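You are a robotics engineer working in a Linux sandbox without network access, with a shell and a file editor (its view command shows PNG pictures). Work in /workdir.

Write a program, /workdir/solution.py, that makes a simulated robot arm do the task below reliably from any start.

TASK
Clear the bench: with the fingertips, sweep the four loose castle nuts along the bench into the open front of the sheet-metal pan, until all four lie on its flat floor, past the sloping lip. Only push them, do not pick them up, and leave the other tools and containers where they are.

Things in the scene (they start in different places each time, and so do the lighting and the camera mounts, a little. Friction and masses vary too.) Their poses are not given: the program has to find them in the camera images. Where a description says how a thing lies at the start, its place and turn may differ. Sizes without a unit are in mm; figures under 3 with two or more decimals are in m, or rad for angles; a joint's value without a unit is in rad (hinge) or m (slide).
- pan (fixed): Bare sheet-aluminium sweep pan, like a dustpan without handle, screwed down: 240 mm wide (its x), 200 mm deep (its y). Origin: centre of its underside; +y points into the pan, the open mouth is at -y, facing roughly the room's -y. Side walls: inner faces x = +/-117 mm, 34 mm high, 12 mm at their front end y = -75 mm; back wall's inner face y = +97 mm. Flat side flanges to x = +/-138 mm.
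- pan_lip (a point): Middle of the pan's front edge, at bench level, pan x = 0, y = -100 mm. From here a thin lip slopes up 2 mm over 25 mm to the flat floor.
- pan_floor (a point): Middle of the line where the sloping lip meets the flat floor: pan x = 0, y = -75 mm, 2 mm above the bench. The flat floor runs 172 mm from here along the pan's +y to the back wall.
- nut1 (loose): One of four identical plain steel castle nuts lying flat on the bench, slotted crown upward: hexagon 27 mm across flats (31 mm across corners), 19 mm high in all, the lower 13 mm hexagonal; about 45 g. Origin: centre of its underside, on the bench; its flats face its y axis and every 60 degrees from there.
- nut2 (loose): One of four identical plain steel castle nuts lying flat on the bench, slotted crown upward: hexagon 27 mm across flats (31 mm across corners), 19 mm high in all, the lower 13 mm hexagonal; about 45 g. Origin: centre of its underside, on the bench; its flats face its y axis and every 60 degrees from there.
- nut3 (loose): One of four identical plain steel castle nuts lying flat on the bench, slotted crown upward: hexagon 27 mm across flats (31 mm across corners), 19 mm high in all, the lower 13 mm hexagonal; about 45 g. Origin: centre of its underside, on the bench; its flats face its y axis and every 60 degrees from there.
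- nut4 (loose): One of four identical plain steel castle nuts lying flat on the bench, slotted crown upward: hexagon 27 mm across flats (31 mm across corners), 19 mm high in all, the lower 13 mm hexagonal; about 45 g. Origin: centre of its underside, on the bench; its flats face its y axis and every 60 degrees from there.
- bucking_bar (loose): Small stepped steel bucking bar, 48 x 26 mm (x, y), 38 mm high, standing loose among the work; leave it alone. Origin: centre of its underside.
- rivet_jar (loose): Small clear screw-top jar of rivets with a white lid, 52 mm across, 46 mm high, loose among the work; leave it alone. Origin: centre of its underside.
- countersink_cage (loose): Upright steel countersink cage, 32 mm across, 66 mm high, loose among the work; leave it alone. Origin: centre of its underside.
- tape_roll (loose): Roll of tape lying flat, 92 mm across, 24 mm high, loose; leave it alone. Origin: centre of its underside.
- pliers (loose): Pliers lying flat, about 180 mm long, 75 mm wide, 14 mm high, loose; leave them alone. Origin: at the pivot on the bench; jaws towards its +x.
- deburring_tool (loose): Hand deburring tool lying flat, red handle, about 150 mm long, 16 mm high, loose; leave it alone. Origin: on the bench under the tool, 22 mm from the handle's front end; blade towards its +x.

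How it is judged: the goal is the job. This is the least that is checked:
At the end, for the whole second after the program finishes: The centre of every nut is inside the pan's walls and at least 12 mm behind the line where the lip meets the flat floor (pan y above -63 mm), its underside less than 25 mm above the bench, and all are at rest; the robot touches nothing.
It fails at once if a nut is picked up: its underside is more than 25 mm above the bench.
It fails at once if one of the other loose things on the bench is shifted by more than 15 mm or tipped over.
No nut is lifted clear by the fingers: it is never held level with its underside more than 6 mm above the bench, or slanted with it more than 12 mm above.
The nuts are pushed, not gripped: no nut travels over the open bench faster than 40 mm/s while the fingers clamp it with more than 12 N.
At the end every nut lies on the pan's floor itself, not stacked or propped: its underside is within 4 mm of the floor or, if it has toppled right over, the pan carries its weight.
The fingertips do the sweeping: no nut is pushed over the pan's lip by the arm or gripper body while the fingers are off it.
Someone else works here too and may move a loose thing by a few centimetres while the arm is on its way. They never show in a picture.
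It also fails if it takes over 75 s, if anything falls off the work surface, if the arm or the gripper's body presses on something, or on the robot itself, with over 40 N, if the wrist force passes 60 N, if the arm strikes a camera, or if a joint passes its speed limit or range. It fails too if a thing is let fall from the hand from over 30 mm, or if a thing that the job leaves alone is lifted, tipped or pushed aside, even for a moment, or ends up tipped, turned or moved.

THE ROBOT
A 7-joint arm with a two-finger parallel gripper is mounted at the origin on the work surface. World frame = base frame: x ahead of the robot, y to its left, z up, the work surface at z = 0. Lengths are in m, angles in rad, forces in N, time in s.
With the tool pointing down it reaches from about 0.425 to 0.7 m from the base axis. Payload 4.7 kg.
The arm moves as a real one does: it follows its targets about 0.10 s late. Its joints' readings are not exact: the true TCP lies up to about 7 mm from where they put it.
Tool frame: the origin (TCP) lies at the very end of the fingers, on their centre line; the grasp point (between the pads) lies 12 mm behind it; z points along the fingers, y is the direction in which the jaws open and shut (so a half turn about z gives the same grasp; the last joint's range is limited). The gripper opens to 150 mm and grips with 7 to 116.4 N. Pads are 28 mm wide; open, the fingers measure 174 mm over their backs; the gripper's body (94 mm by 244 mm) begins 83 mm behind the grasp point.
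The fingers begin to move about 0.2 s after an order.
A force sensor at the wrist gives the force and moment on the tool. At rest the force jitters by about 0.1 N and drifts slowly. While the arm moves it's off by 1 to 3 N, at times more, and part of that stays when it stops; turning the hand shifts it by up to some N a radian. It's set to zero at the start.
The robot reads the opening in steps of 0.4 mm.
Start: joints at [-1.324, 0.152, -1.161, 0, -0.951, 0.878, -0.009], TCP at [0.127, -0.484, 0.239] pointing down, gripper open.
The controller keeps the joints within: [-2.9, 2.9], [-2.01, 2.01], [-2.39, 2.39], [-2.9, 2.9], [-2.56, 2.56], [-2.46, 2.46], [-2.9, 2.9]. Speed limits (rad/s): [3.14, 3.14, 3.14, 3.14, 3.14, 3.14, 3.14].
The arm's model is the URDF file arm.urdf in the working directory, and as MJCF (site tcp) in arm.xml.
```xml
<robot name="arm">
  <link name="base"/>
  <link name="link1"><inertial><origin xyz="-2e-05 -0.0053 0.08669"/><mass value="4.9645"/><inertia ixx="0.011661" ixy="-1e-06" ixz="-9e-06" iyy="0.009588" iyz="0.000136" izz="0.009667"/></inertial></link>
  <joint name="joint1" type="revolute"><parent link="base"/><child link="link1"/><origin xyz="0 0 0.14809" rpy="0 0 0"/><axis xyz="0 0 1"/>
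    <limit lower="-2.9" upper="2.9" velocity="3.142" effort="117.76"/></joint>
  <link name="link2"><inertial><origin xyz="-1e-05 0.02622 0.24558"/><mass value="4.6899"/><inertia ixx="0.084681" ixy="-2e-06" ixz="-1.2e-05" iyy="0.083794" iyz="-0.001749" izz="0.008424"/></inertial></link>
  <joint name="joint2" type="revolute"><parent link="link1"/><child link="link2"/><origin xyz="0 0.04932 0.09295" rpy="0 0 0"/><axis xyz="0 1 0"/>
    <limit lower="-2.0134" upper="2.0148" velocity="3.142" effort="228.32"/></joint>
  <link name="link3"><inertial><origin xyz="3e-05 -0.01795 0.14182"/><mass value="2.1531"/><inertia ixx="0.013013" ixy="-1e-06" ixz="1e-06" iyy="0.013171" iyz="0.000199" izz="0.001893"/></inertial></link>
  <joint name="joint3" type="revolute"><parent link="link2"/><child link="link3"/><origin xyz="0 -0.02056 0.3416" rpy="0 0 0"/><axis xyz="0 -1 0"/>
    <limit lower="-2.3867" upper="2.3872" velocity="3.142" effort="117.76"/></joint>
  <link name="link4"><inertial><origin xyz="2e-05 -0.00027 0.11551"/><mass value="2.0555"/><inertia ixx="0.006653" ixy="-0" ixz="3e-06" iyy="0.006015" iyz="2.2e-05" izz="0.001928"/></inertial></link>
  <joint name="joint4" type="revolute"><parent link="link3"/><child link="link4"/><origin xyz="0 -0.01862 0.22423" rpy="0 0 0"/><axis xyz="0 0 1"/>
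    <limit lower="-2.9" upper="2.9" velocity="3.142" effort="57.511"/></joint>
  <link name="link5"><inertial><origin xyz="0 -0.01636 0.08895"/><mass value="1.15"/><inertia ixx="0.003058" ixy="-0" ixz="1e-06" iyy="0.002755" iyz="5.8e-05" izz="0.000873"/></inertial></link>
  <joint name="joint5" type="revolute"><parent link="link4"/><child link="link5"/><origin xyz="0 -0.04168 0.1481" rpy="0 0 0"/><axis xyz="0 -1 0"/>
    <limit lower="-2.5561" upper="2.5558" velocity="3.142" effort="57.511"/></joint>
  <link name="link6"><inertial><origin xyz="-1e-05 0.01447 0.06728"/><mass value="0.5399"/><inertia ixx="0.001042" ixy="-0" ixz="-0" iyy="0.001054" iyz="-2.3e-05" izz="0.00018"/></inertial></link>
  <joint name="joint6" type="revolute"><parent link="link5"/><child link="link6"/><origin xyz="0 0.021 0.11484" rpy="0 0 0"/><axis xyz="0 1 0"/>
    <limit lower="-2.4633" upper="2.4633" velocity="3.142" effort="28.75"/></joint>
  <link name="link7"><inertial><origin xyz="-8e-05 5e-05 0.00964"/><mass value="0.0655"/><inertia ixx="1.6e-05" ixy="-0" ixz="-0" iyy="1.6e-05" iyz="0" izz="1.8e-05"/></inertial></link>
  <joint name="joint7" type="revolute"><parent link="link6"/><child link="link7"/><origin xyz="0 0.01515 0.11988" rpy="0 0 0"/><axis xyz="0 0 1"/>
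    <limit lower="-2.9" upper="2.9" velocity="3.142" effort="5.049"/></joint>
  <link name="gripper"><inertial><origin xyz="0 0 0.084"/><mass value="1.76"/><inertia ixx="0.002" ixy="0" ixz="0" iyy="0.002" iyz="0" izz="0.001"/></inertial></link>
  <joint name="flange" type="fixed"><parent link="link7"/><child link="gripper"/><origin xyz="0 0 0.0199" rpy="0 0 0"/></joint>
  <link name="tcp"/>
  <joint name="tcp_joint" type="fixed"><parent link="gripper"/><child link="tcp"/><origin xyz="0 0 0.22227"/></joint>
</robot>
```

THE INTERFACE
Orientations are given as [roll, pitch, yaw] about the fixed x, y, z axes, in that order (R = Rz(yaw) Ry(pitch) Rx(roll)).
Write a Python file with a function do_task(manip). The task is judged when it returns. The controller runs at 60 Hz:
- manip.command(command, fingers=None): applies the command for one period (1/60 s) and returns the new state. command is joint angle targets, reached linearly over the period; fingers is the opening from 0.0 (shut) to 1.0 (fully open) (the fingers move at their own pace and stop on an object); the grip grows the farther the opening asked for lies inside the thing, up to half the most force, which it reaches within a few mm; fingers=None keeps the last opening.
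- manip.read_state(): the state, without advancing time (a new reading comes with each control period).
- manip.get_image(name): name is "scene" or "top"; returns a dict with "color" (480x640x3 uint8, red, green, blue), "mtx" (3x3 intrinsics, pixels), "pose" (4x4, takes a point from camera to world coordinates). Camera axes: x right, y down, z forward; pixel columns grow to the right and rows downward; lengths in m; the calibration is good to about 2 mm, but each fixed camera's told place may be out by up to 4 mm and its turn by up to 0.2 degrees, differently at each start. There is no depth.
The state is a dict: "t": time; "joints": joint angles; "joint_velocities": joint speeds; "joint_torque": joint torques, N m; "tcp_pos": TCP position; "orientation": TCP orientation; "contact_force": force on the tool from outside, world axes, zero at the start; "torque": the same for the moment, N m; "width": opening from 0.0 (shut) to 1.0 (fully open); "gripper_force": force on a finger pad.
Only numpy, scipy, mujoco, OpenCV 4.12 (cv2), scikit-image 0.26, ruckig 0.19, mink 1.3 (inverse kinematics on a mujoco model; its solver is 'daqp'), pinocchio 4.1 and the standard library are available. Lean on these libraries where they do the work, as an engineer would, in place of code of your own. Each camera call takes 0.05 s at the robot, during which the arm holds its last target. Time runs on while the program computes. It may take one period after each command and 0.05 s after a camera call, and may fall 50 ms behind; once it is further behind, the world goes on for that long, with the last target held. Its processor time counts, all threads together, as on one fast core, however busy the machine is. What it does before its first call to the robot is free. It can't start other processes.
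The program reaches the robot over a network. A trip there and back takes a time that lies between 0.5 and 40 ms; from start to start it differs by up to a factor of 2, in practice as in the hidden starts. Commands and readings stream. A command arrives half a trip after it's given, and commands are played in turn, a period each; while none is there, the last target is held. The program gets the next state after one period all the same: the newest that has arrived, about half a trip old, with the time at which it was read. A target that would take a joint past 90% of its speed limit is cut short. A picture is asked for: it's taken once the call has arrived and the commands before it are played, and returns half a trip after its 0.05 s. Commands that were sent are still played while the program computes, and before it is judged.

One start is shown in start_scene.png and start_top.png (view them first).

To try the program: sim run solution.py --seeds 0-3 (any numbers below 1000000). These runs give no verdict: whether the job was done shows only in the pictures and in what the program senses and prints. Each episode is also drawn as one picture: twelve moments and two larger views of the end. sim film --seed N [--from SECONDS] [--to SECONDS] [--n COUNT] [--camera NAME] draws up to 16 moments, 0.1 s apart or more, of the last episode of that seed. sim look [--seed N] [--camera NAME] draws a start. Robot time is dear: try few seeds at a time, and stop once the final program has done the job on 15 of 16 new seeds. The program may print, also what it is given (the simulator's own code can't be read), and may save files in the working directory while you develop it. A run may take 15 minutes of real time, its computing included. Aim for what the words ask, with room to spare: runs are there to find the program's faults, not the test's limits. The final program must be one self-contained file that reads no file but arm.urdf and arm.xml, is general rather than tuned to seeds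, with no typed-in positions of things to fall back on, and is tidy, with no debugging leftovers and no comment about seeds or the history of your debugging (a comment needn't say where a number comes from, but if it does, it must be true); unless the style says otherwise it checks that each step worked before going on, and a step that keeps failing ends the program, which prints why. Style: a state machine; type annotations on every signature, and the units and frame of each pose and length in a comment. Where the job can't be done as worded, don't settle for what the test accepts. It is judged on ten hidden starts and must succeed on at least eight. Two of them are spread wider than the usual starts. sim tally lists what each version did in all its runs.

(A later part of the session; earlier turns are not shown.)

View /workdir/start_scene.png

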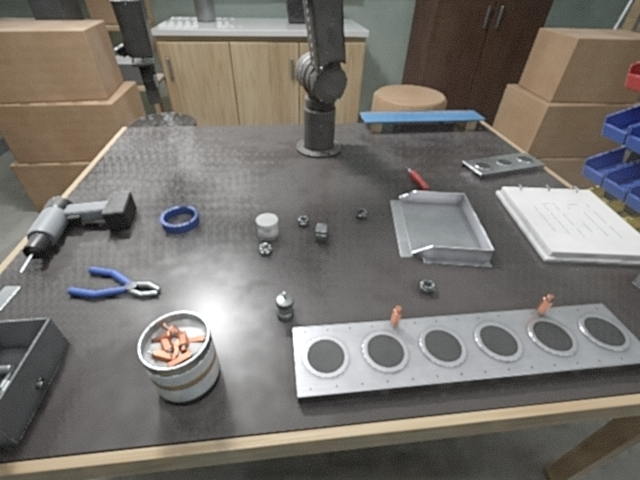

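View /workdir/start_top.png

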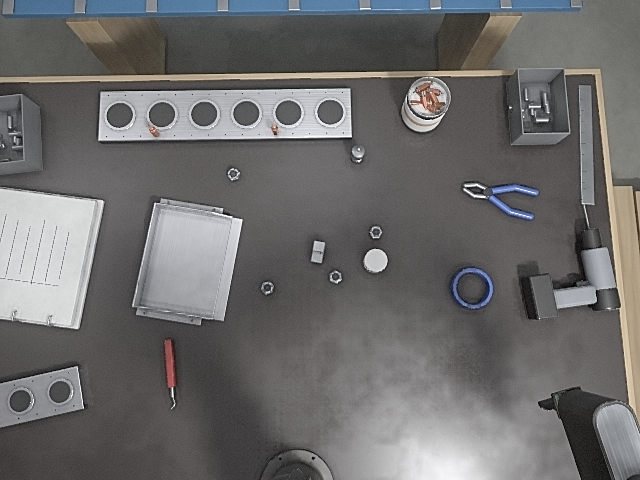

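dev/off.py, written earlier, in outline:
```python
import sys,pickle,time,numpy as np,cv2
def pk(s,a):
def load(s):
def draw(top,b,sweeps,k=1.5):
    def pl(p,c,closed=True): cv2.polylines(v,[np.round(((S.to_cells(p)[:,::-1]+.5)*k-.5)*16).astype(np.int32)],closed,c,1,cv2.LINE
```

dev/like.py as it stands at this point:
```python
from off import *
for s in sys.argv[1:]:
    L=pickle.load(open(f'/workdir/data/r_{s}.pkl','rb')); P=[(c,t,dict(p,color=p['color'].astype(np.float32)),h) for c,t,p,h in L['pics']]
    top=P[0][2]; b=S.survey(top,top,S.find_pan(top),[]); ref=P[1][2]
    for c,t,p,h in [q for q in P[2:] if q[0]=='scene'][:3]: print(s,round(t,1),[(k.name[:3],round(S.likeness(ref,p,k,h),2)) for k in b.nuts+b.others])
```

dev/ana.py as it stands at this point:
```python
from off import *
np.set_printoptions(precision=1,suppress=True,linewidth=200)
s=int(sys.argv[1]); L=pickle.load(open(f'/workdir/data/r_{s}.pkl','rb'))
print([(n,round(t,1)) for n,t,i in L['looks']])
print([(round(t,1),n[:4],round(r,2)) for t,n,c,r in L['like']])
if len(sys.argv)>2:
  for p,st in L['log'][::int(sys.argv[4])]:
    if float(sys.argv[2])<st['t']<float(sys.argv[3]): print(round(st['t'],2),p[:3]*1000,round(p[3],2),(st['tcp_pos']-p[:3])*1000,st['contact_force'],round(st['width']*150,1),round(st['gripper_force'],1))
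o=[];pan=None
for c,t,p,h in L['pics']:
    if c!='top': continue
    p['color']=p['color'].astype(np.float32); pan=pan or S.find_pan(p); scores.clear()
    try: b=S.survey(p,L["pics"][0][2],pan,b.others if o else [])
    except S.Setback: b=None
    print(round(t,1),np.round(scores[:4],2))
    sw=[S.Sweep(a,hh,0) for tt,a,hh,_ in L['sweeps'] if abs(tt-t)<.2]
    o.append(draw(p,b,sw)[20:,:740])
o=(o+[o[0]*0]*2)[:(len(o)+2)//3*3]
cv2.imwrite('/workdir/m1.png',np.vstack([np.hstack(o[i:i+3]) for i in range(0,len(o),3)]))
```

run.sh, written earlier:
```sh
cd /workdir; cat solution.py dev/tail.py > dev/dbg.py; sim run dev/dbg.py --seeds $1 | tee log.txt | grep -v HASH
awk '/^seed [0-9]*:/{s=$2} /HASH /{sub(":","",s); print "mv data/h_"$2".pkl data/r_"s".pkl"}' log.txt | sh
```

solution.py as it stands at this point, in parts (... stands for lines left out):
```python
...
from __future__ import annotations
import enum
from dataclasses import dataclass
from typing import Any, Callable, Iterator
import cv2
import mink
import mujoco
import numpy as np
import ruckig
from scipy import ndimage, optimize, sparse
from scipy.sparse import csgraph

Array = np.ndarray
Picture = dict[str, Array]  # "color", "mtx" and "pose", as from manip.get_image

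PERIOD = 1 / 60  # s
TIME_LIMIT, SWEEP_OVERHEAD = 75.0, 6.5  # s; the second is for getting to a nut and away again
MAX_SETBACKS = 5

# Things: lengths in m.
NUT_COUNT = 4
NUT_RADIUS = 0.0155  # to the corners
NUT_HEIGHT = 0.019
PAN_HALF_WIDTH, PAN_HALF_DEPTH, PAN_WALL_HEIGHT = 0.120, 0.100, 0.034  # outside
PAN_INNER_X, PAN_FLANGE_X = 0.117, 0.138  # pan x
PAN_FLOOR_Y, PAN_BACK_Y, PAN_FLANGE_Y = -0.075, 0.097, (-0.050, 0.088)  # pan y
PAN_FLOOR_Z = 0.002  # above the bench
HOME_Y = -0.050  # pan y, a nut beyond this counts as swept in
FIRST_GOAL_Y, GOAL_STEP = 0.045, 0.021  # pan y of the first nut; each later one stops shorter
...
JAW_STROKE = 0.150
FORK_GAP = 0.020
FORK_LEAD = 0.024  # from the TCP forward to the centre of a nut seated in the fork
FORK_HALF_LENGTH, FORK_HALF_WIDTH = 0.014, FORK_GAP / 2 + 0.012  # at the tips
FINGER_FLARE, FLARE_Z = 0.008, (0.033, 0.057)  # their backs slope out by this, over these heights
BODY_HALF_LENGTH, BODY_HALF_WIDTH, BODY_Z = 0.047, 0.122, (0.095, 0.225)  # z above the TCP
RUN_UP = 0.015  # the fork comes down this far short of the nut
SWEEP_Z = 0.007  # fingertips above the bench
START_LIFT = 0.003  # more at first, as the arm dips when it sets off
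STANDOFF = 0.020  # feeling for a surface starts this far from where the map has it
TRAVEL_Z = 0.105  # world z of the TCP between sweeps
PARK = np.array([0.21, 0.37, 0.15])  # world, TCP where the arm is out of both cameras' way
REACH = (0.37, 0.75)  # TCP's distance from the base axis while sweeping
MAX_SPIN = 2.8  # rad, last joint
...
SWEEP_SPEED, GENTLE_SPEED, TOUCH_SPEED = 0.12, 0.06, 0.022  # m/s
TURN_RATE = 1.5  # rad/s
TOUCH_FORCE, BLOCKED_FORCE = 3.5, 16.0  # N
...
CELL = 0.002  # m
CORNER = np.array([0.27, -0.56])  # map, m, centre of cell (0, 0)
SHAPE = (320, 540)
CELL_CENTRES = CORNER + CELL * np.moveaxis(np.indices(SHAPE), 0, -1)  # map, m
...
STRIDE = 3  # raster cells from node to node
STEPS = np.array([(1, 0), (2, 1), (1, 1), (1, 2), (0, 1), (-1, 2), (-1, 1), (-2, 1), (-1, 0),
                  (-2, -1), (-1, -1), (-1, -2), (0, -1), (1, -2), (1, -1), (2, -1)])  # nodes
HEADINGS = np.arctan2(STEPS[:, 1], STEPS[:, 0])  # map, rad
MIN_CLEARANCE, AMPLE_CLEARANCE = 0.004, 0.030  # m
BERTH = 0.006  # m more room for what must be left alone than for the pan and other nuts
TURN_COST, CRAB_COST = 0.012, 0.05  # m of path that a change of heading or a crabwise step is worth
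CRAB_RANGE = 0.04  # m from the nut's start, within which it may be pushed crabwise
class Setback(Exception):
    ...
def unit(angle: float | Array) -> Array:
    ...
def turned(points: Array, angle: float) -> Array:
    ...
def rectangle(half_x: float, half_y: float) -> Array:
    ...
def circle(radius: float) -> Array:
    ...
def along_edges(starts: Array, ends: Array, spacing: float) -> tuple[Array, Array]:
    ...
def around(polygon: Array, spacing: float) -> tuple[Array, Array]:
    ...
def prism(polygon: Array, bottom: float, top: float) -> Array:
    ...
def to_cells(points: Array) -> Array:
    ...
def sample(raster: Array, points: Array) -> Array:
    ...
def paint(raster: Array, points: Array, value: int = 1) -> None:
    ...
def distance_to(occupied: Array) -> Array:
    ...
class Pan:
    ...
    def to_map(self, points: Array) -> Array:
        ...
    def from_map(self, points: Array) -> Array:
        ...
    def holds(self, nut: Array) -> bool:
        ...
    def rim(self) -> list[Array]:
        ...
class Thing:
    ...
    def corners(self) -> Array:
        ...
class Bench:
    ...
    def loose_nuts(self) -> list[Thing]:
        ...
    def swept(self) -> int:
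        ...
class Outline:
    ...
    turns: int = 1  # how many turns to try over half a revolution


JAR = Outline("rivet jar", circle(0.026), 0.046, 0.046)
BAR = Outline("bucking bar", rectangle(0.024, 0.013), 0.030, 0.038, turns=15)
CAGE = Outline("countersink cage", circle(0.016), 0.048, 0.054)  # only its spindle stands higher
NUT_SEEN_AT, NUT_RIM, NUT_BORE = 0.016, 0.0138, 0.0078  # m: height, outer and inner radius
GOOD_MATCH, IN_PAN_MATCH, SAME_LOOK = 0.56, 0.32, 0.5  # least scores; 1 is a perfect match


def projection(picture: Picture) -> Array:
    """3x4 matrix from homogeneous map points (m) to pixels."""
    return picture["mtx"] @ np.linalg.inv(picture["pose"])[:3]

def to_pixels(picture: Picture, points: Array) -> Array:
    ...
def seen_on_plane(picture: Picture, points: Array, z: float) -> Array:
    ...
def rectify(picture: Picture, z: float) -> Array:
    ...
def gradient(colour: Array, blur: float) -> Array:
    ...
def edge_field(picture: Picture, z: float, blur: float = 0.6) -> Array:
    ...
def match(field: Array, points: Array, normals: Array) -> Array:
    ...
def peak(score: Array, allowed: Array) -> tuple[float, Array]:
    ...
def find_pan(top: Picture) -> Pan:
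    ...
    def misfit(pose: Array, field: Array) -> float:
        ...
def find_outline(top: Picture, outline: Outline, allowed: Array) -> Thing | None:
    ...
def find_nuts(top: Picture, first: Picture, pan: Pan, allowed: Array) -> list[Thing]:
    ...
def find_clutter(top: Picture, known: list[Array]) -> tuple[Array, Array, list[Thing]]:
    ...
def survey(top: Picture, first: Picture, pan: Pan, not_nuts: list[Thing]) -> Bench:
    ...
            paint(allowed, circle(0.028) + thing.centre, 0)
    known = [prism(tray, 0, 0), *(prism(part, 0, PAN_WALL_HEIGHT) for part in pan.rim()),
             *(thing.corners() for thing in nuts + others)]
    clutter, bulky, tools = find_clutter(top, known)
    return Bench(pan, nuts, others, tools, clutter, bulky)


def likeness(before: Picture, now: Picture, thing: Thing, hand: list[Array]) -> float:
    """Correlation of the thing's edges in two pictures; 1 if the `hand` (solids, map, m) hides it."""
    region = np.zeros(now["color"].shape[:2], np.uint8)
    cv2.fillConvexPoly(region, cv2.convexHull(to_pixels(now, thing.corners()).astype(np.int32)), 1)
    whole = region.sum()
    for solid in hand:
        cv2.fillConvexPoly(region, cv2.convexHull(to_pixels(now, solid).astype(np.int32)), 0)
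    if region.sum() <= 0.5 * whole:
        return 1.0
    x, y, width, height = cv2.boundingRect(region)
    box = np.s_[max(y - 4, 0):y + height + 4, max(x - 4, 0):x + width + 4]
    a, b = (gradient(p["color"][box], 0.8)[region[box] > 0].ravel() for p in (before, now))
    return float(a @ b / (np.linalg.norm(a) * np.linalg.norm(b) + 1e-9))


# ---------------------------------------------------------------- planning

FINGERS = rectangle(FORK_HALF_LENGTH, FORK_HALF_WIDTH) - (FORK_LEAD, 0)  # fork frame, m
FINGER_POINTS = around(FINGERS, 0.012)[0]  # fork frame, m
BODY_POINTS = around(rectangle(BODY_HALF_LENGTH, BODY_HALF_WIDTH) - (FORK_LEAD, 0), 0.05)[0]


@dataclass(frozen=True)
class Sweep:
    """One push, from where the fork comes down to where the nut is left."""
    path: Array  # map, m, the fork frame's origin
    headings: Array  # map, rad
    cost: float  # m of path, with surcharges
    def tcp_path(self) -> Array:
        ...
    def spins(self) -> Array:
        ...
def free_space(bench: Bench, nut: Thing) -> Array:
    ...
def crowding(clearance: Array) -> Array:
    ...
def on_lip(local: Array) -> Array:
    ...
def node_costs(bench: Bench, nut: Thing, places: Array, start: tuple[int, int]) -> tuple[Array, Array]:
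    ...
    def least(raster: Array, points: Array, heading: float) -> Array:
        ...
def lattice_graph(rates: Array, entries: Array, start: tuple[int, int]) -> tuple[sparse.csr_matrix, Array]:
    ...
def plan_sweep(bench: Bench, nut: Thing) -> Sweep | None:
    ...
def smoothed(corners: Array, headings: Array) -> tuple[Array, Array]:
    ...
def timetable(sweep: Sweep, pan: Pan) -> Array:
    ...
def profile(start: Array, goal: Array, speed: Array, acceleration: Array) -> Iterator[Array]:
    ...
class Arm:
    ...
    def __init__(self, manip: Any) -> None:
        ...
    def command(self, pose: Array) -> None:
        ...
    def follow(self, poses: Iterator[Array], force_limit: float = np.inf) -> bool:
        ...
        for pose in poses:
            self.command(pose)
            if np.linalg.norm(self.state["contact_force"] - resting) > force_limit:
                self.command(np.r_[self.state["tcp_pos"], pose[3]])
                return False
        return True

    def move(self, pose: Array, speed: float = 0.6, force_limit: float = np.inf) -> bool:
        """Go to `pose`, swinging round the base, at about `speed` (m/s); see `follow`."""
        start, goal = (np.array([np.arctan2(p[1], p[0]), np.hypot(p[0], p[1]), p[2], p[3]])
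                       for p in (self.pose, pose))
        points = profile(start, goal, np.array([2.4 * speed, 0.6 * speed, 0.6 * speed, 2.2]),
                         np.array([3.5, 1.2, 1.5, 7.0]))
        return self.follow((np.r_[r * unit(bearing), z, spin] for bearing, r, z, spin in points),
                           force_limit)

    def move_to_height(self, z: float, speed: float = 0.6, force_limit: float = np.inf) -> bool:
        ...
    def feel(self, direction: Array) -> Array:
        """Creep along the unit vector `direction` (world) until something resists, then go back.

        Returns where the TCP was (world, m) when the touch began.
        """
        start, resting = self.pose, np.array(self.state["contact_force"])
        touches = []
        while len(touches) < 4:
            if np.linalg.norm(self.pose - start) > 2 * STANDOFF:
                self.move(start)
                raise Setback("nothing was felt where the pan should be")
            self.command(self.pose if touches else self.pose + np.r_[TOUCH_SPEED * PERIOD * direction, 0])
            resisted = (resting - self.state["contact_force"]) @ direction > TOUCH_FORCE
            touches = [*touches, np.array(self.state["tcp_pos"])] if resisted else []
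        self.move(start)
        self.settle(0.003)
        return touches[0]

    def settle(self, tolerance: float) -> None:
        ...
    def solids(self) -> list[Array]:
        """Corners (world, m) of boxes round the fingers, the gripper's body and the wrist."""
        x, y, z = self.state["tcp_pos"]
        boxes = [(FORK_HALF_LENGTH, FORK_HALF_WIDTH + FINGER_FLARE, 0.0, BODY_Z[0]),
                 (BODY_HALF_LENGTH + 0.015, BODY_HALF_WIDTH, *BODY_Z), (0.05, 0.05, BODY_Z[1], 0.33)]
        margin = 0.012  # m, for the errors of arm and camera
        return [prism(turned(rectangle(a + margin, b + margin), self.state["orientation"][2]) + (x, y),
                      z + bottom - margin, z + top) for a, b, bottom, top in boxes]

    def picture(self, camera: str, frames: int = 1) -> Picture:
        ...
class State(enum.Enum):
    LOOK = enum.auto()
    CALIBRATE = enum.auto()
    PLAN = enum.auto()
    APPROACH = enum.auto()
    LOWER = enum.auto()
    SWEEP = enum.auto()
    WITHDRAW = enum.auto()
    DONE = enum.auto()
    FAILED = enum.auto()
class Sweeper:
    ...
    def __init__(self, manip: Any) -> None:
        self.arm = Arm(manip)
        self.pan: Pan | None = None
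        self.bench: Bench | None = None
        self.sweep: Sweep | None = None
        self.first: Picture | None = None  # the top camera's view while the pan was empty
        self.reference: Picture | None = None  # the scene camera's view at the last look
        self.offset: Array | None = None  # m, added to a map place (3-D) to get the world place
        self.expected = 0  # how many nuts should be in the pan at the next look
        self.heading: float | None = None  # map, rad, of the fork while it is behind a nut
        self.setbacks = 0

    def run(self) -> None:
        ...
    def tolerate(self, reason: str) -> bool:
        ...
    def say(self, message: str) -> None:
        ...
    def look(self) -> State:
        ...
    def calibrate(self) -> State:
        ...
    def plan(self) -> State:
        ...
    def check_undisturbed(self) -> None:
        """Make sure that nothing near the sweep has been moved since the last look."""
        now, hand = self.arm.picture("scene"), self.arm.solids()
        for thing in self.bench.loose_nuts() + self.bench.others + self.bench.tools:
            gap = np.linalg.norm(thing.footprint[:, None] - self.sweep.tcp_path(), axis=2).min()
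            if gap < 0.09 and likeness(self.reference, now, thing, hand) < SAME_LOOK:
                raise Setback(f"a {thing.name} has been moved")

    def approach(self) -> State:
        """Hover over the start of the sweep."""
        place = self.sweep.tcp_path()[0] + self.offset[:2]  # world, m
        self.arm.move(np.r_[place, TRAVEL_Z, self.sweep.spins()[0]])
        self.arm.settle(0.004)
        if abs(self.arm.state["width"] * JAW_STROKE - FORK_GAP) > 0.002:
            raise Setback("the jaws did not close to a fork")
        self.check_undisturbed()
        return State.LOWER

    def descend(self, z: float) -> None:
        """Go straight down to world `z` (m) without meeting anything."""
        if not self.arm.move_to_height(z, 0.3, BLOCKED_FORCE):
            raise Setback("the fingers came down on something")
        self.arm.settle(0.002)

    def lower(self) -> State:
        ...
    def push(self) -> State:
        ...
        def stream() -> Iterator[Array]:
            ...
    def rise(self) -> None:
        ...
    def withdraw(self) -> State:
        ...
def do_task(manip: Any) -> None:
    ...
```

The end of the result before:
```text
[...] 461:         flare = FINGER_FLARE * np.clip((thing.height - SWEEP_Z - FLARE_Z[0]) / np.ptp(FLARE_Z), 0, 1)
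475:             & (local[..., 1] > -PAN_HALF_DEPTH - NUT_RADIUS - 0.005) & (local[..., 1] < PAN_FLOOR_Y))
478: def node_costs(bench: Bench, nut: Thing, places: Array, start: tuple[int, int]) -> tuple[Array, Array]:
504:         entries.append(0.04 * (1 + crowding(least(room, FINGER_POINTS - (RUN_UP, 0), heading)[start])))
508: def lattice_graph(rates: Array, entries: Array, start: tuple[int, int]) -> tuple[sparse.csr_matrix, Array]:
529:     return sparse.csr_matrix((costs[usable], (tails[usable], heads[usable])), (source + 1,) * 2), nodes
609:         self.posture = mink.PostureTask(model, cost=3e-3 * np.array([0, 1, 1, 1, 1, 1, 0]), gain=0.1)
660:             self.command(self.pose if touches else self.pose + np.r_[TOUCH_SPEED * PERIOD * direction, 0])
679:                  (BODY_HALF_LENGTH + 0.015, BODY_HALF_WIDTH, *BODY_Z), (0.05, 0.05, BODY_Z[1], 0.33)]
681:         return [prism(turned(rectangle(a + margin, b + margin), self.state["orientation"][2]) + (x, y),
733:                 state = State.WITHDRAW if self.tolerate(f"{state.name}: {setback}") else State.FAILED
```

```bash
cd /workdir; cat > dev/p13.py <<'E'
from off import *
o=[]
for s in sys.argv[1:]:
    L=pickle.load(open(f'/workdir/data/r_{s}.pkl','rb')); t,n,c,r=min(L['like'],key=lambda x:x[3]); print(s,t,n,c,r)
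    ks=[i for i,q in enumerate(L['pics']) if q[0]=='scene' and q[1]<=t+1e-6]; now=L['pics'][ks[-1]]; ref=L['pics'][max(i for i in ks if L['pics'][i-1][0]=='top')]
    u=S.to_pixels(now[2],np.r_[c,.01][None])[0]; k=6; M=np.array([[k,0,180-k*u[0]],[0,k,200-k*u[1]]])
    for q in (ref,now):
        a=cv2.warpAffine(q[2]['color'][:,:,::-1],M,(360,360),flags=cv2.INTER_CUBIC)
        for h in now[3]+[S.prism(S.circle(.0155)+c,0,.019)]: cv2.polylines(a,[cv2.convexHull(((S.to_pixels(q[2],h)-u)*k+(180,200)).astype(np.int32))],True,(0,0,255))
        o.append(a)
o=(o+[o[0]*0]*3)[:(len(o)+3)//4*4]
cv2.imwrite('/workdir/m2.png',np.vstack([np.hstack(o[i:i+4]) for i in range(0,len(o),4)]))
E
python3 dev/p13.py 18 10 4 17
```

View /workdir/m2.png

```text
18 12.825 nut [ 0.51496918 -0.04470275] 0.37208959460258484
10 12.225 nut [0.4419549  0.14949946] 0.6702786087989807
4 32.975 nut [ 0.42800989 -0.07698804] 0.7048973441123962
17 41.2167 tool [ 0.39477419 -0.39116129] 0.7921006679534912
```

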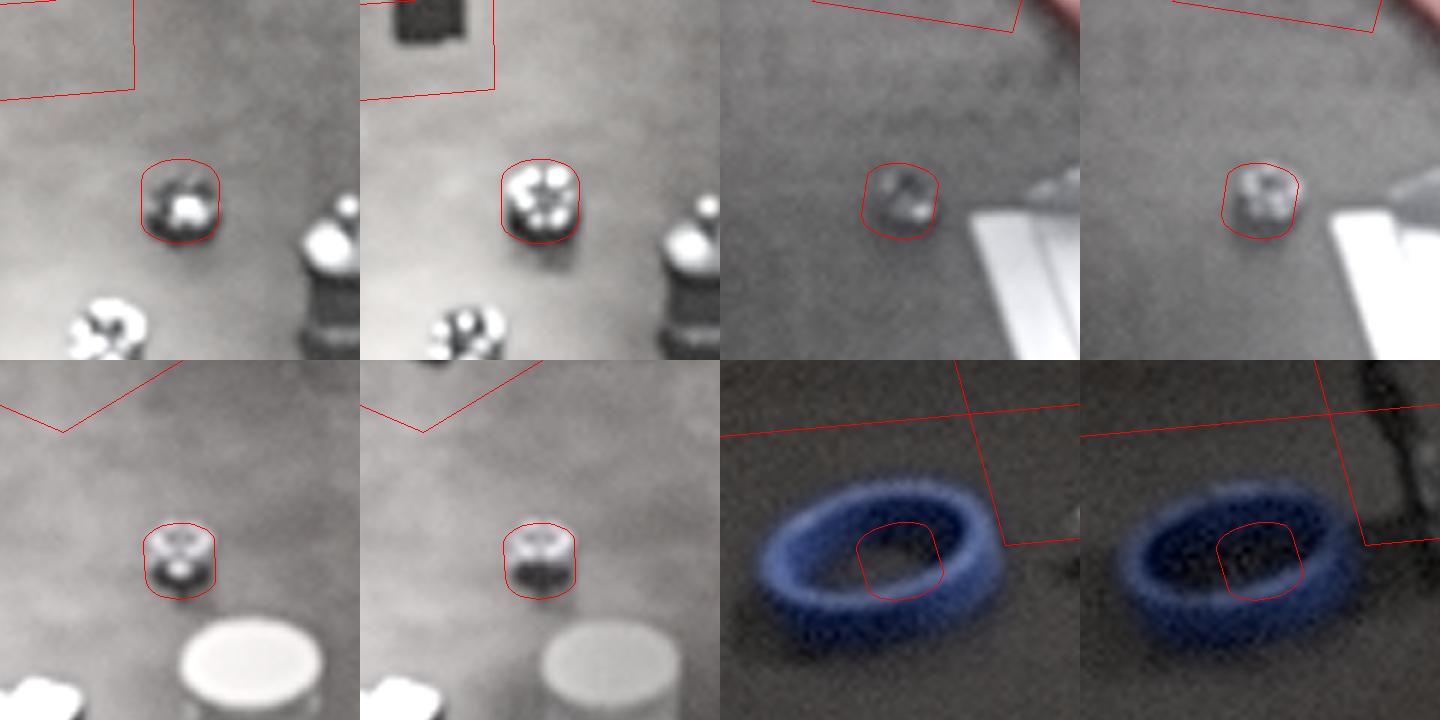

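```bash
cd /workdir; python3 - <<'E'
s=open('solution.py').read()
def rep(a,b):
    global s
    assert s.count(a)==1,a
    s=s.replace(a,b)
def between(a,b,new):
    global s
    i=s.index(a); j=s.index(b,i); s=s[:i]+new+s[j:]
between("def likeness","# ---------------------------------------------------------------- planning",'''def likeness(before: Picture, now: Picture, thing: Thing, hand: list[Array]) -> float:
    """How alike the thing's place looks in two pictures; 1 if the `hand` (solids, m) hides it.

    Only the strength of the edges is compared, since the arm's shadow changes the glints on steel.
    """
    def covered(solids: list[Array]) -> Array:
        mask = np.zeros(now["color"].shape[:2], np.uint8)
        for solid in solids:
            cv2.fillConvexPoly(mask, cv2.convexHull(to_pixels(now, solid).astype(np.int32)), 1)
        return mask

    shape, visible = covered([thing.corners()]), 1 - covered(hand)
    if (shape & visible).sum() <= 0.5 * shape.sum():
        return 1.0
    region = cv2.dilate(shape, np.ones((11, 11))) & visible
    x, y, width, height = cv2.boundingRect(region)
    box = np.s_[max(y - 6, 0):y + height + 6, max(x - 6, 0):x + width + 6]
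    edges = (np.linalg.norm(gradient(picture["color"][box], 0.8), axis=2) for picture in (before, now))
    a, b = (cv2.GaussianBlur(np.sqrt(edge), (0, 0), 1.0)[region[box] > 0] for edge in edges)
    return float(np.corrcoef(a, b)[0, 1])


''')
open('solution.py','w').write(s)
E
cat > dev/like.py <<'E'
from off import *
neg=[];pos=[]
for s in sys.argv[1:]:
    L=pickle.load(open(f'/workdir/data/r_{s}.pkl','rb')); P=[(c,t,dict(p,color=p['color'].astype(np.float32)),h) for c,t,p,h in L['pics']]
    pan=S.find_pan(P[0][2]); B=[]
    for i,q in enumerate(P):
        if q[0]=='top': B.append((i,S.survey(q[2],P[0][2],pan,B[-1][1].others if B else [])))
    for k,(i,b) in enumerate(B[:-1]):
        if k==0: i2,i3=B[1][0],(B[2][0] if len(B)>2 else 0); now=B[1][1]
        else: i2,i3=i,B[k+1][0]; now=b
        for c,t,p,h in P[i2+2:i3]:
            for th in b.loose_nuts()+b.others+b.tools:
                r=S.likeness(P[i+1][2],p,th,h); d=min(np.linalg.norm(th.centre-q.centre) for q in now.nuts+now.others+now.tools)
                (pos if d>.012 and th.name!='tool' else neg).append((round(r,2),s,th.name,round(d*1000)))
print(len(neg),sorted(neg)[:15]); print(sorted(pos))
E
python3 dev/like.py 2 3 4 5 10 17 18 25
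```

```text
669 [(0.64, '4', 'rivet jar', 0), (0.79, '2', 'tool', 0), (0.8, '4', 'bucking bar', 0), (0.8, '4', 'nut', 0), (0.81, '10', 'nut', 0), (0.81, '18', 'nut', 0), (0.83, '17', 'tool', 0), (0.83, '3', 'nut', 0), (0.84, '4', 'countersink cage', 0), (0.85, '18', 'bucking bar', 0), (0.85, '18', 'bucking bar', 0), (0.85, '18', 'bucking bar', 0), (0.85, '18', 'bucking bar', 0), (0.85, '18', 'bucking bar', 0), (0.85, '18', 'nut', 0)]
[(0.02, '18', 'nut', 35), (0.21, '3', 'nut', 25), (0.21, '3', 'nut', 25), (0.76, '2', 'nut', 19), (0.82, '2', 'nut', 19)]
```

```bash
cd /workdir; python3 - <<'E'
s=open('solution.py').read()
def rep(a,b):
    global s
    assert s.count(a)==1,a
    s=s.replace(a,b)
def between(a,b,new):
    global s
    i=s.index(a); j=s.index(b,i); s=s[:i]+new+s[j:]
between("def likeness","# ---------------------------------------------------------------- planning",'''def likeness(before: Picture, now: Picture, thing: Thing, hand: list[Array]) -> float:
    """Correlation of the thing's edges in two pictures; 1 if the `hand` (solids, world, m) hides it."""
    region = np.zeros(now["color"].shape[:2], np.uint8)
    cv2.fillConvexPoly(region, cv2.convexHull(to_pixels(now, thing.corners()).astype(np.int32)), 1)
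    whole = region.sum()
    for solid in hand:
        cv2.fillConvexPoly(region, cv2.convexHull(to_pixels(now, solid).astype(np.int32)), 0)
    if region.sum() <= 0.5 * whole:
        return 1.0
    x, y, width, height = cv2.boundingRect(region)
    box = np.s_[max(y - 4, 0):y + height + 4, max(x - 4, 0):x + width + 4]
    a, b = (gradient(p["color"][box], 0.8)[region[box] > 0].ravel() for p in (before, now))
    return float(a @ b / (np.linalg.norm(a) * np.linalg.norm(b) + 1e-9))


''')
between('''        """Make sure that nothing near''',"    def approach",'''        """Make sure that nothing near the sweep has been moved since the last look.

        The arm's shadow can change how steel looks, so a thing that was doubted before, and was
        then found where it had been, is not doubted again.
        """
        now, hand, path = self.arm.picture("scene"), self.arm.solids(), self.sweep.tcp_path()
        changed = [thing for thing in self.bench.loose_nuts() + self.bench.others + self.bench.tools
                   if np.linalg.norm(thing.footprint[:, None] - path, axis=2).min() < WATCH_RANGE
                   and all(np.linalg.norm(thing.centre - old.centre) > 0.008 for old in self.doubted)
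                   and likeness(self.reference, now, thing, hand) < SAME_LOOK]
        if changed:
            self.doubted += changed
            raise Setback(f"a {changed[0].name} may have been moved")

''')
rep("        self.setbacks = 0\n","        self.doubted: list[Thing] = []  # things that have looked as if they had been moved\n        self.setbacks = 0\n")
rep("0.56, 0.32, 0.5  # least scores; 1 is a perfect match","0.56, 0.32, 0.45  # least scores; 1 is a perfect match\nWATCH_RANGE = 0.09  # m from the TCP's path, within which things are checked before a sweep")
rep("75.0, 6.5","75.0, 7.0")
between("    def move(self","    def feel",'''    def move(self, pose: Array, pace: float = 1.0, force_limit: float = np.inf) -> bool:
        """Go to `pose`, swinging round the base, at the share `pace` of full speed; see `follow`."""
        start, goal = (np.array([np.arctan2(p[1], p[0]), np.hypot(p[0], p[1]), p[2], p[3]])
                       for p in (self.pose, pose))
        points = profile(start, goal, pace * TRAVEL_SPEED, TRAVEL_ACCELERATION)
        return self.follow((np.r_[r * unit(bearing), z, spin] for bearing, r, z, spin in points),
                           force_limit)

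    def move_to_height(self, z: float, pace: float = 1.0, force_limit: float = np.inf) -> bool:
        """Go straight up or down to world `z` (m); see `move`."""
        return self.move(np.r_[self.pose[:2], z, self.pose[3]], pace, force_limit)

''')
rep("move_to_height(z, 0.3, BLOCKED_FORCE)","move_to_height(z, 0.5, BLOCKED_FORCE)")
rep("# Motion.\n","# Motion.\nTRAVEL_SPEED = np.array([1.44, 0.36, 0.36, 2.2])  # bearing (rad), radius (m), z (m), spin (rad) per s\nTRAVEL_ACCELERATION = np.array([3.5, 1.2, 1.5, 7.0])  # the same per s^2\n")
rep('''            self.command(self.pose if touches else self.pose + np.r_[TOUCH_SPEED * PERIOD * direction, 0])
''','''            advance = 0.0 if touches else TOUCH_SPEED * PERIOD  # m
            self.command(self.pose + np.r_[advance * direction, 0])
''')
rep('''        margin = 0.012  # m, for the errors of arm and camera
        return [prism(turned(rectangle(a + margin, b + margin), self.state["orientation"][2]) + (x, y),
                      z + bottom - margin, z + top) for a, b, bottom, top in boxes]''','''        yaw, margin = self.state["orientation"][2], 0.012  # rad; m, for the errors of arm and camera
        return [prism(turned(rectangle(a + margin, b + margin), yaw) + (x, y),
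                      z + bottom - margin, z + top) for a, b, bottom, top in boxes]''')
open('solution.py','w').write(s)
E
sh dev/run.sh 18; python3 dev/audit.py 18
```

```text
seed 18: ran (56.77 s, 3.47 s of it while the program computed)
  peaks (forces smoothed over 0.04 s; joint_speed as a share of its limit): {'wrist_N': 12.53, 'joint_speed': 0.73}; upsets: ['nut1 was moved 35 mm at 1.9 s']
  printed:
    [  0.0 s] 0 of 4 nuts lie on the pan's floor
    [  8.5 s] offset [-1.7 -7.  -1.3]
    [ 10.2 s] 0 of 4 nuts lie on the pan's floor
    [ 12.8 s] APPROACH: a nut may have been moved
    [ 14.3 s] 0 of 4 nuts lie on the pan's floor
    [ 24.4 s] 1 of 4 nuts lie on the pan's floor
    [ 33.8 s] 2 of 4 nuts lie on the pan's floor
    [ 44.1 s] 3 of 4 nuts lie on the pan's floor
    [ 54.9 s] 4 of 4 nuts lie on the pan's floor
seed 18 drawn, picture: /workdir/pics/film_47_18.png
1 run
18 land[1. 2.] clr 39/50 z 4 F 3 g 0.1 | land[-0. -2.] clr 19/32 z 1 F 3 g 0.1 | land[-1. -1.] clr 24/36 z 4 F 4 g 0.2 | land[ 1. -0.] clr 27/37 z 2 F 5 g 0.3
    moved [0.0, 0.0, 0.0] final [[-74, 7], [29, 26], [-31, 46], [56, -17]] minlike 0.37 T 54.9
```

```bash
cd /workdir; cat > dev/ends.py <<'E'
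import sys,glob,os,subprocess,cv2,numpy as np
rows=[]
for s in sys.argv[1:]:
    subprocess.run(['sim','look','--seed',s,'--camera','top'],capture_output=True)
    a=cv2.imread(f'pics/look_{s}.png'); f=cv2.imread(max(glob.glob(f'pics/film_*_{s}.png'),key=os.path.getmtime))
    b=cv2.resize(f[675:,:600],(640,480),interpolation=cv2.INTER_CUBIC)
    g=lambda i:cv2.GaussianBlur(cv2.cvtColor(i,cv2.COLOR_BGR2GRAY),(0,0),.7)
    v=np.hstack([x[110:400,90:560] for x in (b,np.dstack([g(b),g(b),g(a)]))]); cv2.putText(v,s,(5,280),0,.7,(0,255,255),2); rows.append(v)
cv2.imwrite('m1.png',np.vstack([np.hstack(rows[i:i+2]) for i in range(0,len(rows),2)]))
E
md5sum solution.py; sim run solution.py --seeds 100-107 | grep -v -e "[0-3] of 4" -e drawn -e printed; python3 dev/ends.py $(seq 100 107)
```

View /workdir/m1.png

```text
c0e22599b490a374851eaaebc42ac986  solution.py
seed 100: ran (51.47 s, 2.73 s of it while the program computed)
  peaks (forces smoothed over 0.04 s; joint_speed as a share of its limit): {'wrist_N': 12.57, 'joint_speed': 0.74}
    [ 49.7 s] 4 of 4 nuts lie on the pan's floor
seed 101: ran (50.1 s, 2.83 s of it while the program computed)
  peaks (forces smoothed over 0.04 s; joint_speed as a share of its limit): {'wrist_N': 14.61, 'joint_speed': 0.72}
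    [ 48.3 s] 4 of 4 nuts lie on the pan's floor
seed 102: ran (50.53 s, 2.68 s of it while the program computed)
  peaks (forces smoothed over 0.04 s; joint_speed as a share of its limit): {'wrist_N': 15.19, 'joint_speed': 0.75}; upsets: ['nut1 was moved 26 mm at 1.8 s']
    [ 48.8 s] 4 of 4 nuts lie on the pan's floor
seed 103: ran (53.16 s, 2.78 s of it while the program computed)
  peaks (forces smoothed over 0.04 s; joint_speed as a share of its limit): {'wrist_N': 14.16, 'joint_speed': 0.71}; upsets: ['nut1 was moved 18 mm at 1.6 s']
    [ 51.4 s] 4 of 4 nuts lie on the pan's floor
seed 104: ran (51.83 s, 2.68 s of it while the program computed)
  peaks (forces smoothed over 0.04 s; joint_speed as a share of its limit): {'wrist_N': 13.77, 'joint_speed': 0.74}
    [ 50.1 s] 4 of 4 nuts lie on the pan's floor
seed 105: ran (57.1 s, 1.95 s of it while the program computed)
  peaks (forces smoothed over 0.04 s; joint_speed as a share of its limit): {'wrist_N': 17.1, 'joint_speed': 0.59}; upsets: ['nut1 was moved 29 mm at 1.7 s']
    [  8.8 s] CALIBRATE: nothing was felt where the pan should be
    [ 18.0 s] CALIBRATE: nothing was felt where the pan should be
    [ 27.4 s] CALIBRATE: nothing was felt where the pan should be
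    [ 36.6 s] CALIBRATE: nothing was felt where the pan should be
    [ 45.9 s] CALIBRATE: nothing was felt where the pan should be
    [ 55.1 s] CALIBRATE: nothing was felt where the pan should be; giving up
seed 106: ran (53.64 s, 2.71 s of it while the program computed)
  peaks (forces smoothed over 0.04 s; joint_speed as a share of its limit): {'wrist_N': 14.46, 'joint_speed': 0.73}
    [ 51.9 s] 4 of 4 nuts lie on the pan's floor
seed 107: ran (52.66 s, 2.73 s of it while the program computed)
  peaks (forces smoothed over 0.04 s; joint_speed as a share of its limit): {'wrist_N': 16.3, 'joint_speed': 0.71}
    [ 50.9 s] 4 of 4 nuts lie on the pan's floor
8 run
[ WARN:0@0.585] global loadsave.cpp:275 findDecoder imread_('pics/look_100.png'): can't open/read file: check file path/integrity
Traceback (most recent call last):
  File "/workdir/dev/ends.py", line 8, in <module>
    v=np.hstack([x[110:400,90:560] for x in (b,np.dstack([g(b),g(b),g(a)]))]); cv2.putText(v,s,(5,280),0,.7,(0,255,255),2); rows.append(v)
                                                                    ~^^^
  File "/workdir/dev/ends.py", line 7, in <lambda>
    g=lambda i:cv2.GaussianBlur(cv2.cvtColor(i,cv2.COLOR_BGR2GRAY),(0,0),.7)
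                                ~~~~~~~~~~~~^^^^^^^^^^^^^^^^^^^^^^
cv2.error: OpenCV(4.12.0) /io/opencv/modules/imgproc/src/color.cpp:199: error: (-215:Assertion failed) !_src.empty() in function 'cvtColor'
```

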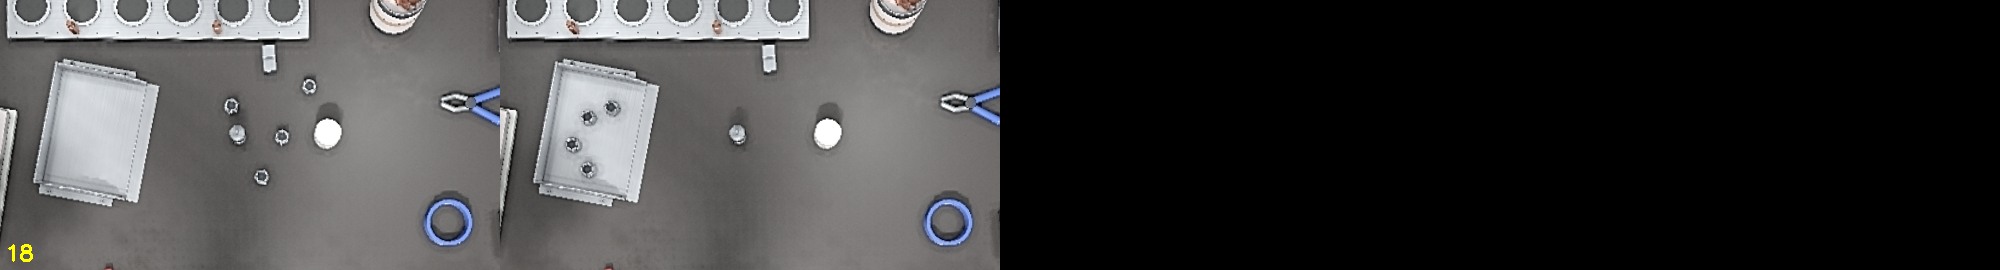

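```bash
cd /workdir; sim look --seed 100 --camera top; ls -t pics | head -12; cat solution.py dev/tail.py | sed 's/^MAX_SETBACKS = 5/MAX_SETBACKS = 0/' > dev/dbg.py; sim run dev/dbg.py --seeds 105; mv data/h_*.pkl data/r_105.pkl; python3 dev/ana.py 105 2.5 9 5
```

View /workdir/m1.png

```text
picture: /workdir/pics/look_14.png
look_14.png
look_13.png
film_55_107.png
film_55_106.png
film_55_105.png
film_55_104.png
film_55_103.png
film_55_102.png
film_55_101.png
film_55_100.png
film_47_18.png
film_46_25.png
seed 105: ran (10.72 s, 0.68 s of it while the program computed)
  peaks (forces smoothed over 0.04 s; joint_speed as a share of its limit): {'wrist_N': 15.42, 'joint_speed': 0.54}; upsets: ['nut1 was moved 29 mm at 1.7 s']
  printed:
    [  0.0 s] 0 of 4 nuts lie on the pan's floor
    [  8.8 s] CALIBRATE: nothing was felt where the pan should be; giving up
    HASH 3547586
seed 105 drawn, picture: /workdir/pics/film_56_105.png
1 run
[('look', 0.0), ('calibrate', 0.0)]
[]
2.58 [570.5 252.2 105.1] 1.99 [-4.7 -8.8 -5.4] [-0.6  3.7  2.7] 20.2 0.0
2.66 [570.4 252.7 105. ] 1.99 [-7.4  1.4 -6.5] [-1.2  1.7  2.3] 20.2 0.0
2.74 [570.4 252.7 105. ] 1.99 [-5.5  2.9 -4.9] [ 0.4 -0.9  3.2] 20.2 0.0
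2.83 [570.4 252.7 105. ] 1.99 [-3.3  2.4 -2.8] [ 0.5 -0.   3.5] 20.2 0.0
2.91 [570.4 252.7 104.9] 1.99 [-2.1  1.4 -1.7] [ 1.  -0.7  3.3] 20.2 0.0
2.99 [570.4 252.7 101.8] 1.99 [-1.2  0.9  2.2] [ 0.6 -0.5  3.3] 20.2 0.0
3.08 [570.4 252.7  90.9] 1.99 [-0.5  0.5 12.8] [ 0.3 -0.8  3.8] 20.2 0.0
3.16 [570.4 252.7  76. ] 1.99 [ 0.7  0.6 23.4] [ 0.5 -1.3  6.4] 20.2 0.0
3.24 [570.4 252.7  61. ] 1.99 [ 1.4  0.8 24.1] [ 1.4 -0.6  3.1] 20.2 0.0
3.33 [570.4 252.7  46. ] 1.99 [ 0.7  0.4 23. ] [ 1.  -0.9  4.1] 20.2 0.0
3.41 [570.4 252.7  31.2] 1.99 [ 0.5  0.3 21.6] [ 0.6 -0.3  3.5] 20.2 0.0
3.49 [570.4 252.7  19.7] 1.99 [ 0.1  0.2 17.2] [ 0.5 -0.3  3.3] 20.2 0.0
3.58 [570.4 252.7  16.1] 1.99 [-0.8 -0.2  7.1] [0.8 0.2 1.4] 20.2 0.0
3.66 [570.4 252.7  16. ] 1.99 [-1.7 -0.6  0.6] [ 0.6 -0.5  1.3] 20.2 0.0
3.74 [570.4 252.7  14.2] 1.99 [-0.6 -0.1  2.2] [ 0.8 -0.5  3.5] 20.2 0.0
3.83 [570.4 252.7  12.3] 1.99 [0.7 0.4 3.5] [ 1.1 -0.4  3.5] 20.2 0.0
3.91 [570.4 252.7  10.5] 1.99 [0.2 0.2 3. ] [ 0.5 -0.6  3.3] 20.2 0.0
3.99 [570.4 252.7   8.7] 1.99 [-0.   0.1  2.8] [ 0.6 -0.5  3.2] 20.2 0.0
4.08 [570.4 252.7   6.8] 1.99 [0.1 0.  2.7] [ 0.5 -0.5  3.3] 20.2 0.0
4.16 [570.4 252.7   5. ] 1.99 [ 0.2 -0.3  2.5] [ 0.8 -1.   3.4] 20.2 0.0
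4.24 [570.4 252.7   3.2] 1.99 [ 0.1 -0.3  2.5] [ 0.6 -0.3  3.2] 20.2 0.0
4.33 [570.4 252.7   1.3] 1.99 [ 0.1 -0.3  2.4] [ 0.8 -0.4  3.2] 20.2 0.0
4.41 [570.4 252.7  -0.5] 1.99 [ 0.1 -0.3  2.4] [ 0.9 -0.6  3.1] 20.2 0.0
4.49 [570.4 252.7  -1.6] 1.99 [ 0.5 -0.1  2.6] [ 1.6 -0.9  4.6] 20.2 0.1
4.58 [570.4 252.7  -2. ] 1.99 [ 0.6 -0.1  2.8] [-0.5 -1.5 15.8] 20.2 6.5
4.66 [570.4 252.7   0. ] 1.99 [ 0.6 -0.1  0.8] [-1.  -1.8 16.2] 20.2 6.6
4.74 [570.4 252.7   7.2] 1.99 [ 0.5 -0.1 -6.3] [-1.1 -2.  15.3] 20.2 6.1
4.83 [570.4 252.7  14.2] 1.99 [  0.5  -0.1 -13.3] [ 1.4 -0.4  7.9] 20.2 2.3
4.91 [570.4 252.7  16. ] 1.99 [ -0.4  -0.5 -13.7] [ 0.6 -0.3  1.8] 20.2 0.0
4.99 [570.4 252.7  16. ] 1.99 [-2.3 -1.4 -8.7] [ 0.5 -0.5  3.5] 20.2 0.0
5.08 [570.4 252.7  16. ] 1.99 [-2.6 -1.4 -5.7] [ 0.5 -0.5  3.2] 20.2 0.0
5.16 [570.4 252.7  16. ] 1.99 [-1.8 -1.1 -3.9] [ 0.8 -0.3  3.2] 20.2 0.0
5.24 [570.4 252.7  16. ] 1.99 [-1.  -0.8 -2.4] [ 0.9 -0.7  3.3] 20.2 0.0
5.33 [570.4 254.5  16. ] 1.99 [-0.5 -2.4 -1.5] [ 0.4 -0.6  3.2] 20.2 0.0
5.41 [570.4 256.3  16. ] 1.99 [ 0.2 -3.9 -0.5] [ 0.2 -0.8  2.8] 20.2 0.0
5.49 [570.4 258.2  16. ] 1.99 [ 1.3 -5.   1. ] [ 0.5 -0.5  3.1] 20.2 0.0
5.58 [570.4 260.   16. ] 1.99 [ 2.  -5.7  2.3] [ 0.8 -0.9  2.9] 20.2 0.0
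5.66 [570.4 261.8  16. ] 1.99 [ 2.5 -6.   3.5] [ 0.6 -0.4  3.5] 20.2 0.0
5.74 [570.4 263.7  16. ] 1.99 [ 2.2 -6.1  3.1] [ 0.8 -0.6  3.5] 20.2 0.0
5.83 [570.4 265.5  16. ] 1.99 [ 1.2 -6.   1.9] [ 0.6 -0.8  2.8] 20.2 0.0
5.91 [570.4 267.3  16. ] 1.99 [ 1.1 -7.4  1.4] [ 0.3 -3.5  5.2] 20.2 0.8
5.99 [570.4 268.8  16. ] 1.99 [ 1.2 -8.9  1.1] [ 2.1 -9.7  5.2] 20.2 4.5
6.08 [570.4 268.4  16. ] 1.99 [ 1.2 -8.5  1.1] [  2.  -12.2   7.9] 20.2 6.1
6.16 [570.4 262.4  16. ] 1.99 [ 1.1 -2.5  1.1] [  1.9 -12.    8. ] 20.2 5.9
6.24 [570.4 254.4  16. ] 1.99 [1.3 5.3 1.1] [-1.2 -3.2  5.3] 20.2 1.2
6.33 [570.4 252.7  16. ] 1.99 [1.4 6.7 0.8] [-0.9  4.2  3.3] 20.2 0.0
6.41 [570.4 252.7  16. ] 1.99 [1.6 2.6 0.3] [0.2 0.6 3.6] 20.2 0.0
6.49 [568.9 252.7  16. ] 1.99 [ 2.6  1.6 -0.1] [ 0.9 -0.5  3.1] 20.2 0.0
6.58 [567.1 252.7  16. ] 1.99 [ 3.2  1.6 -0.1] [ 0.4 -0.4  3.1] 20.2 0.0
6.66 [565.2 252.7  16. ] 1.99 [3.7 1.  0.1] [ 1.3 -0.6  3.4] 20.2 0.0
6.74 [563.4 252.7  16. ] 1.99 [3.4 0.1 0.2] [ 0.9 -0.1  3.4] 20.2 0.0
6.83 [561.6 252.7  16. ] 1.99 [ 3.4 -0.8  0.2] [ 0.9 -0.8  3.3] 20.2 0.0
6.91 [559.7 252.7  16. ] 1.99 [ 3.4 -1.4  0.2] [ 0.9 -0.3  3.1] 20.2 0.0
6.99 [557.9 252.7  16. ] 1.99 [ 3.4 -1.6  0.2] [ 1.1 -0.5  3.2] 20.2 0.0
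7.08 [556.1 252.7  16. ] 1.99 [ 3.2 -1.4  0.1] [ 0.6 -0.6  3.4] 20.2 0.0
7.16 [554.2 252.7  16. ] 1.99 [ 2.9 -0.9  0.2] [ 0.9 -0.9  3.3] 20.2 0.0
7.24 [552.4 252.7  16. ] 1.99 [ 2.8 -0.7  0.1] [ 0.9 -0.7  2.9] 20.2 0.0
7.33 [550.6 252.7  16. ] 1.99 [ 2.7 -0.4  0.1] [ 1.  -0.5  3. ] 20.2 0.0
7.41 [548.7 252.7  16. ] 1.99 [ 2.6 -0.3  0.1] [ 0.9 -0.6  3.2] 20.2 0.0
7.49 [546.9 252.7  16. ] 1.99 [ 2.5 -0.2  0.1] [ 0.8 -0.5  3.3] 20.2 0.0
7.58 [545.1 252.7  16. ] 1.99 [ 2.5 -0.2  0.1] [ 0.7 -0.4  3.3] 20.2 0.0
7.66 [543.2 252.7  16. ] 1.99 [ 2.5 -0.2  0.1] [ 1.1 -0.4  3. ] 20.2 0.0
7.74 [541.4 252.7  16. ] 1.99 [2.4 0.1 0.1] [ 0.9 -0.5  2.9] 20.2 0.0
7.83 [539.6 252.7  16. ] 1.99 [2.4 0.2 0.1] [ 0.5 -0.3  2.9] 20.2 0.0
7.91 [537.7 252.7  16. ] 1.99 [2.3 0.2 0.1] [ 1.  -0.3  3.1] 20.2 0.0
7.99 [535.9 252.7  16. ] 1.99 [2.3 0.2 0. ] [ 1.1 -0.7  3.3] 20.2 0.0
8.07 [534.1 252.7  16. ] 1.99 [2.4 0.2 0.1] [ 0.6 -0.5  3.3] 20.2 0.0
8.16 [532.2 252.7  16. ] 1.99 [2.3 0.2 0.1] [ 0.9 -0.6  3.2] 20.2 0.0
8.24 [530.4 252.7  16. ] 1.99 [2.4 0.2 0.1] [ 1.  -0.4  2.7] 20.2 0.0
8.32 [530.6 252.7  16. ] 1.99 [0.3 0.1 0. ] [ 0.3 -0.6  2.9] 20.2 0.0
8.41 [535.9 252.8  16. ] 1.99 [-5.7  0.3  0.1] [ 0.8 -0.1  3.1] 20.2 0.0
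8.49 [547.8 252.9  16. ] 1.99 [-17.2   0.5  -0.1] [-2.  -2.   3.1] 20.2 0.0
8.57 [560.7 252.8  16. ] 1.99 [-23.4   3.8  -0.6] [-0.7 -0.9  2.8] 20.2 0.0
8.66 [568.8 252.7  16. ] 1.99 [-22.1   6.8  -0.8] [-5.3  0.9  2.9] 19.8 0.0
8.74 [570.4 252.7  16. ] 1.99 [-8.4  6.9 -1.1] [2.8 0.3 0.8] 20.2 0.0
8.82 [570.4 252.7  16.6] 1.99 [-1.8  3.2 -0.5] [ 1.4 -0.   4.3] 20.2 0.0
8.91 [570.4 252.7  22.7] 1.99 [-0.6 -1.8 -6.8] [ 1.8 -2.5  2.3] 20.2 0.0
8.99 [570.4 252.7  38.7] 1.99 [ -2.   -0.7 -19.5] [ 1.5 -3.3  2. ] 20.2 0.0
0.0 [0.8 0.8 0.8 0.8]
```

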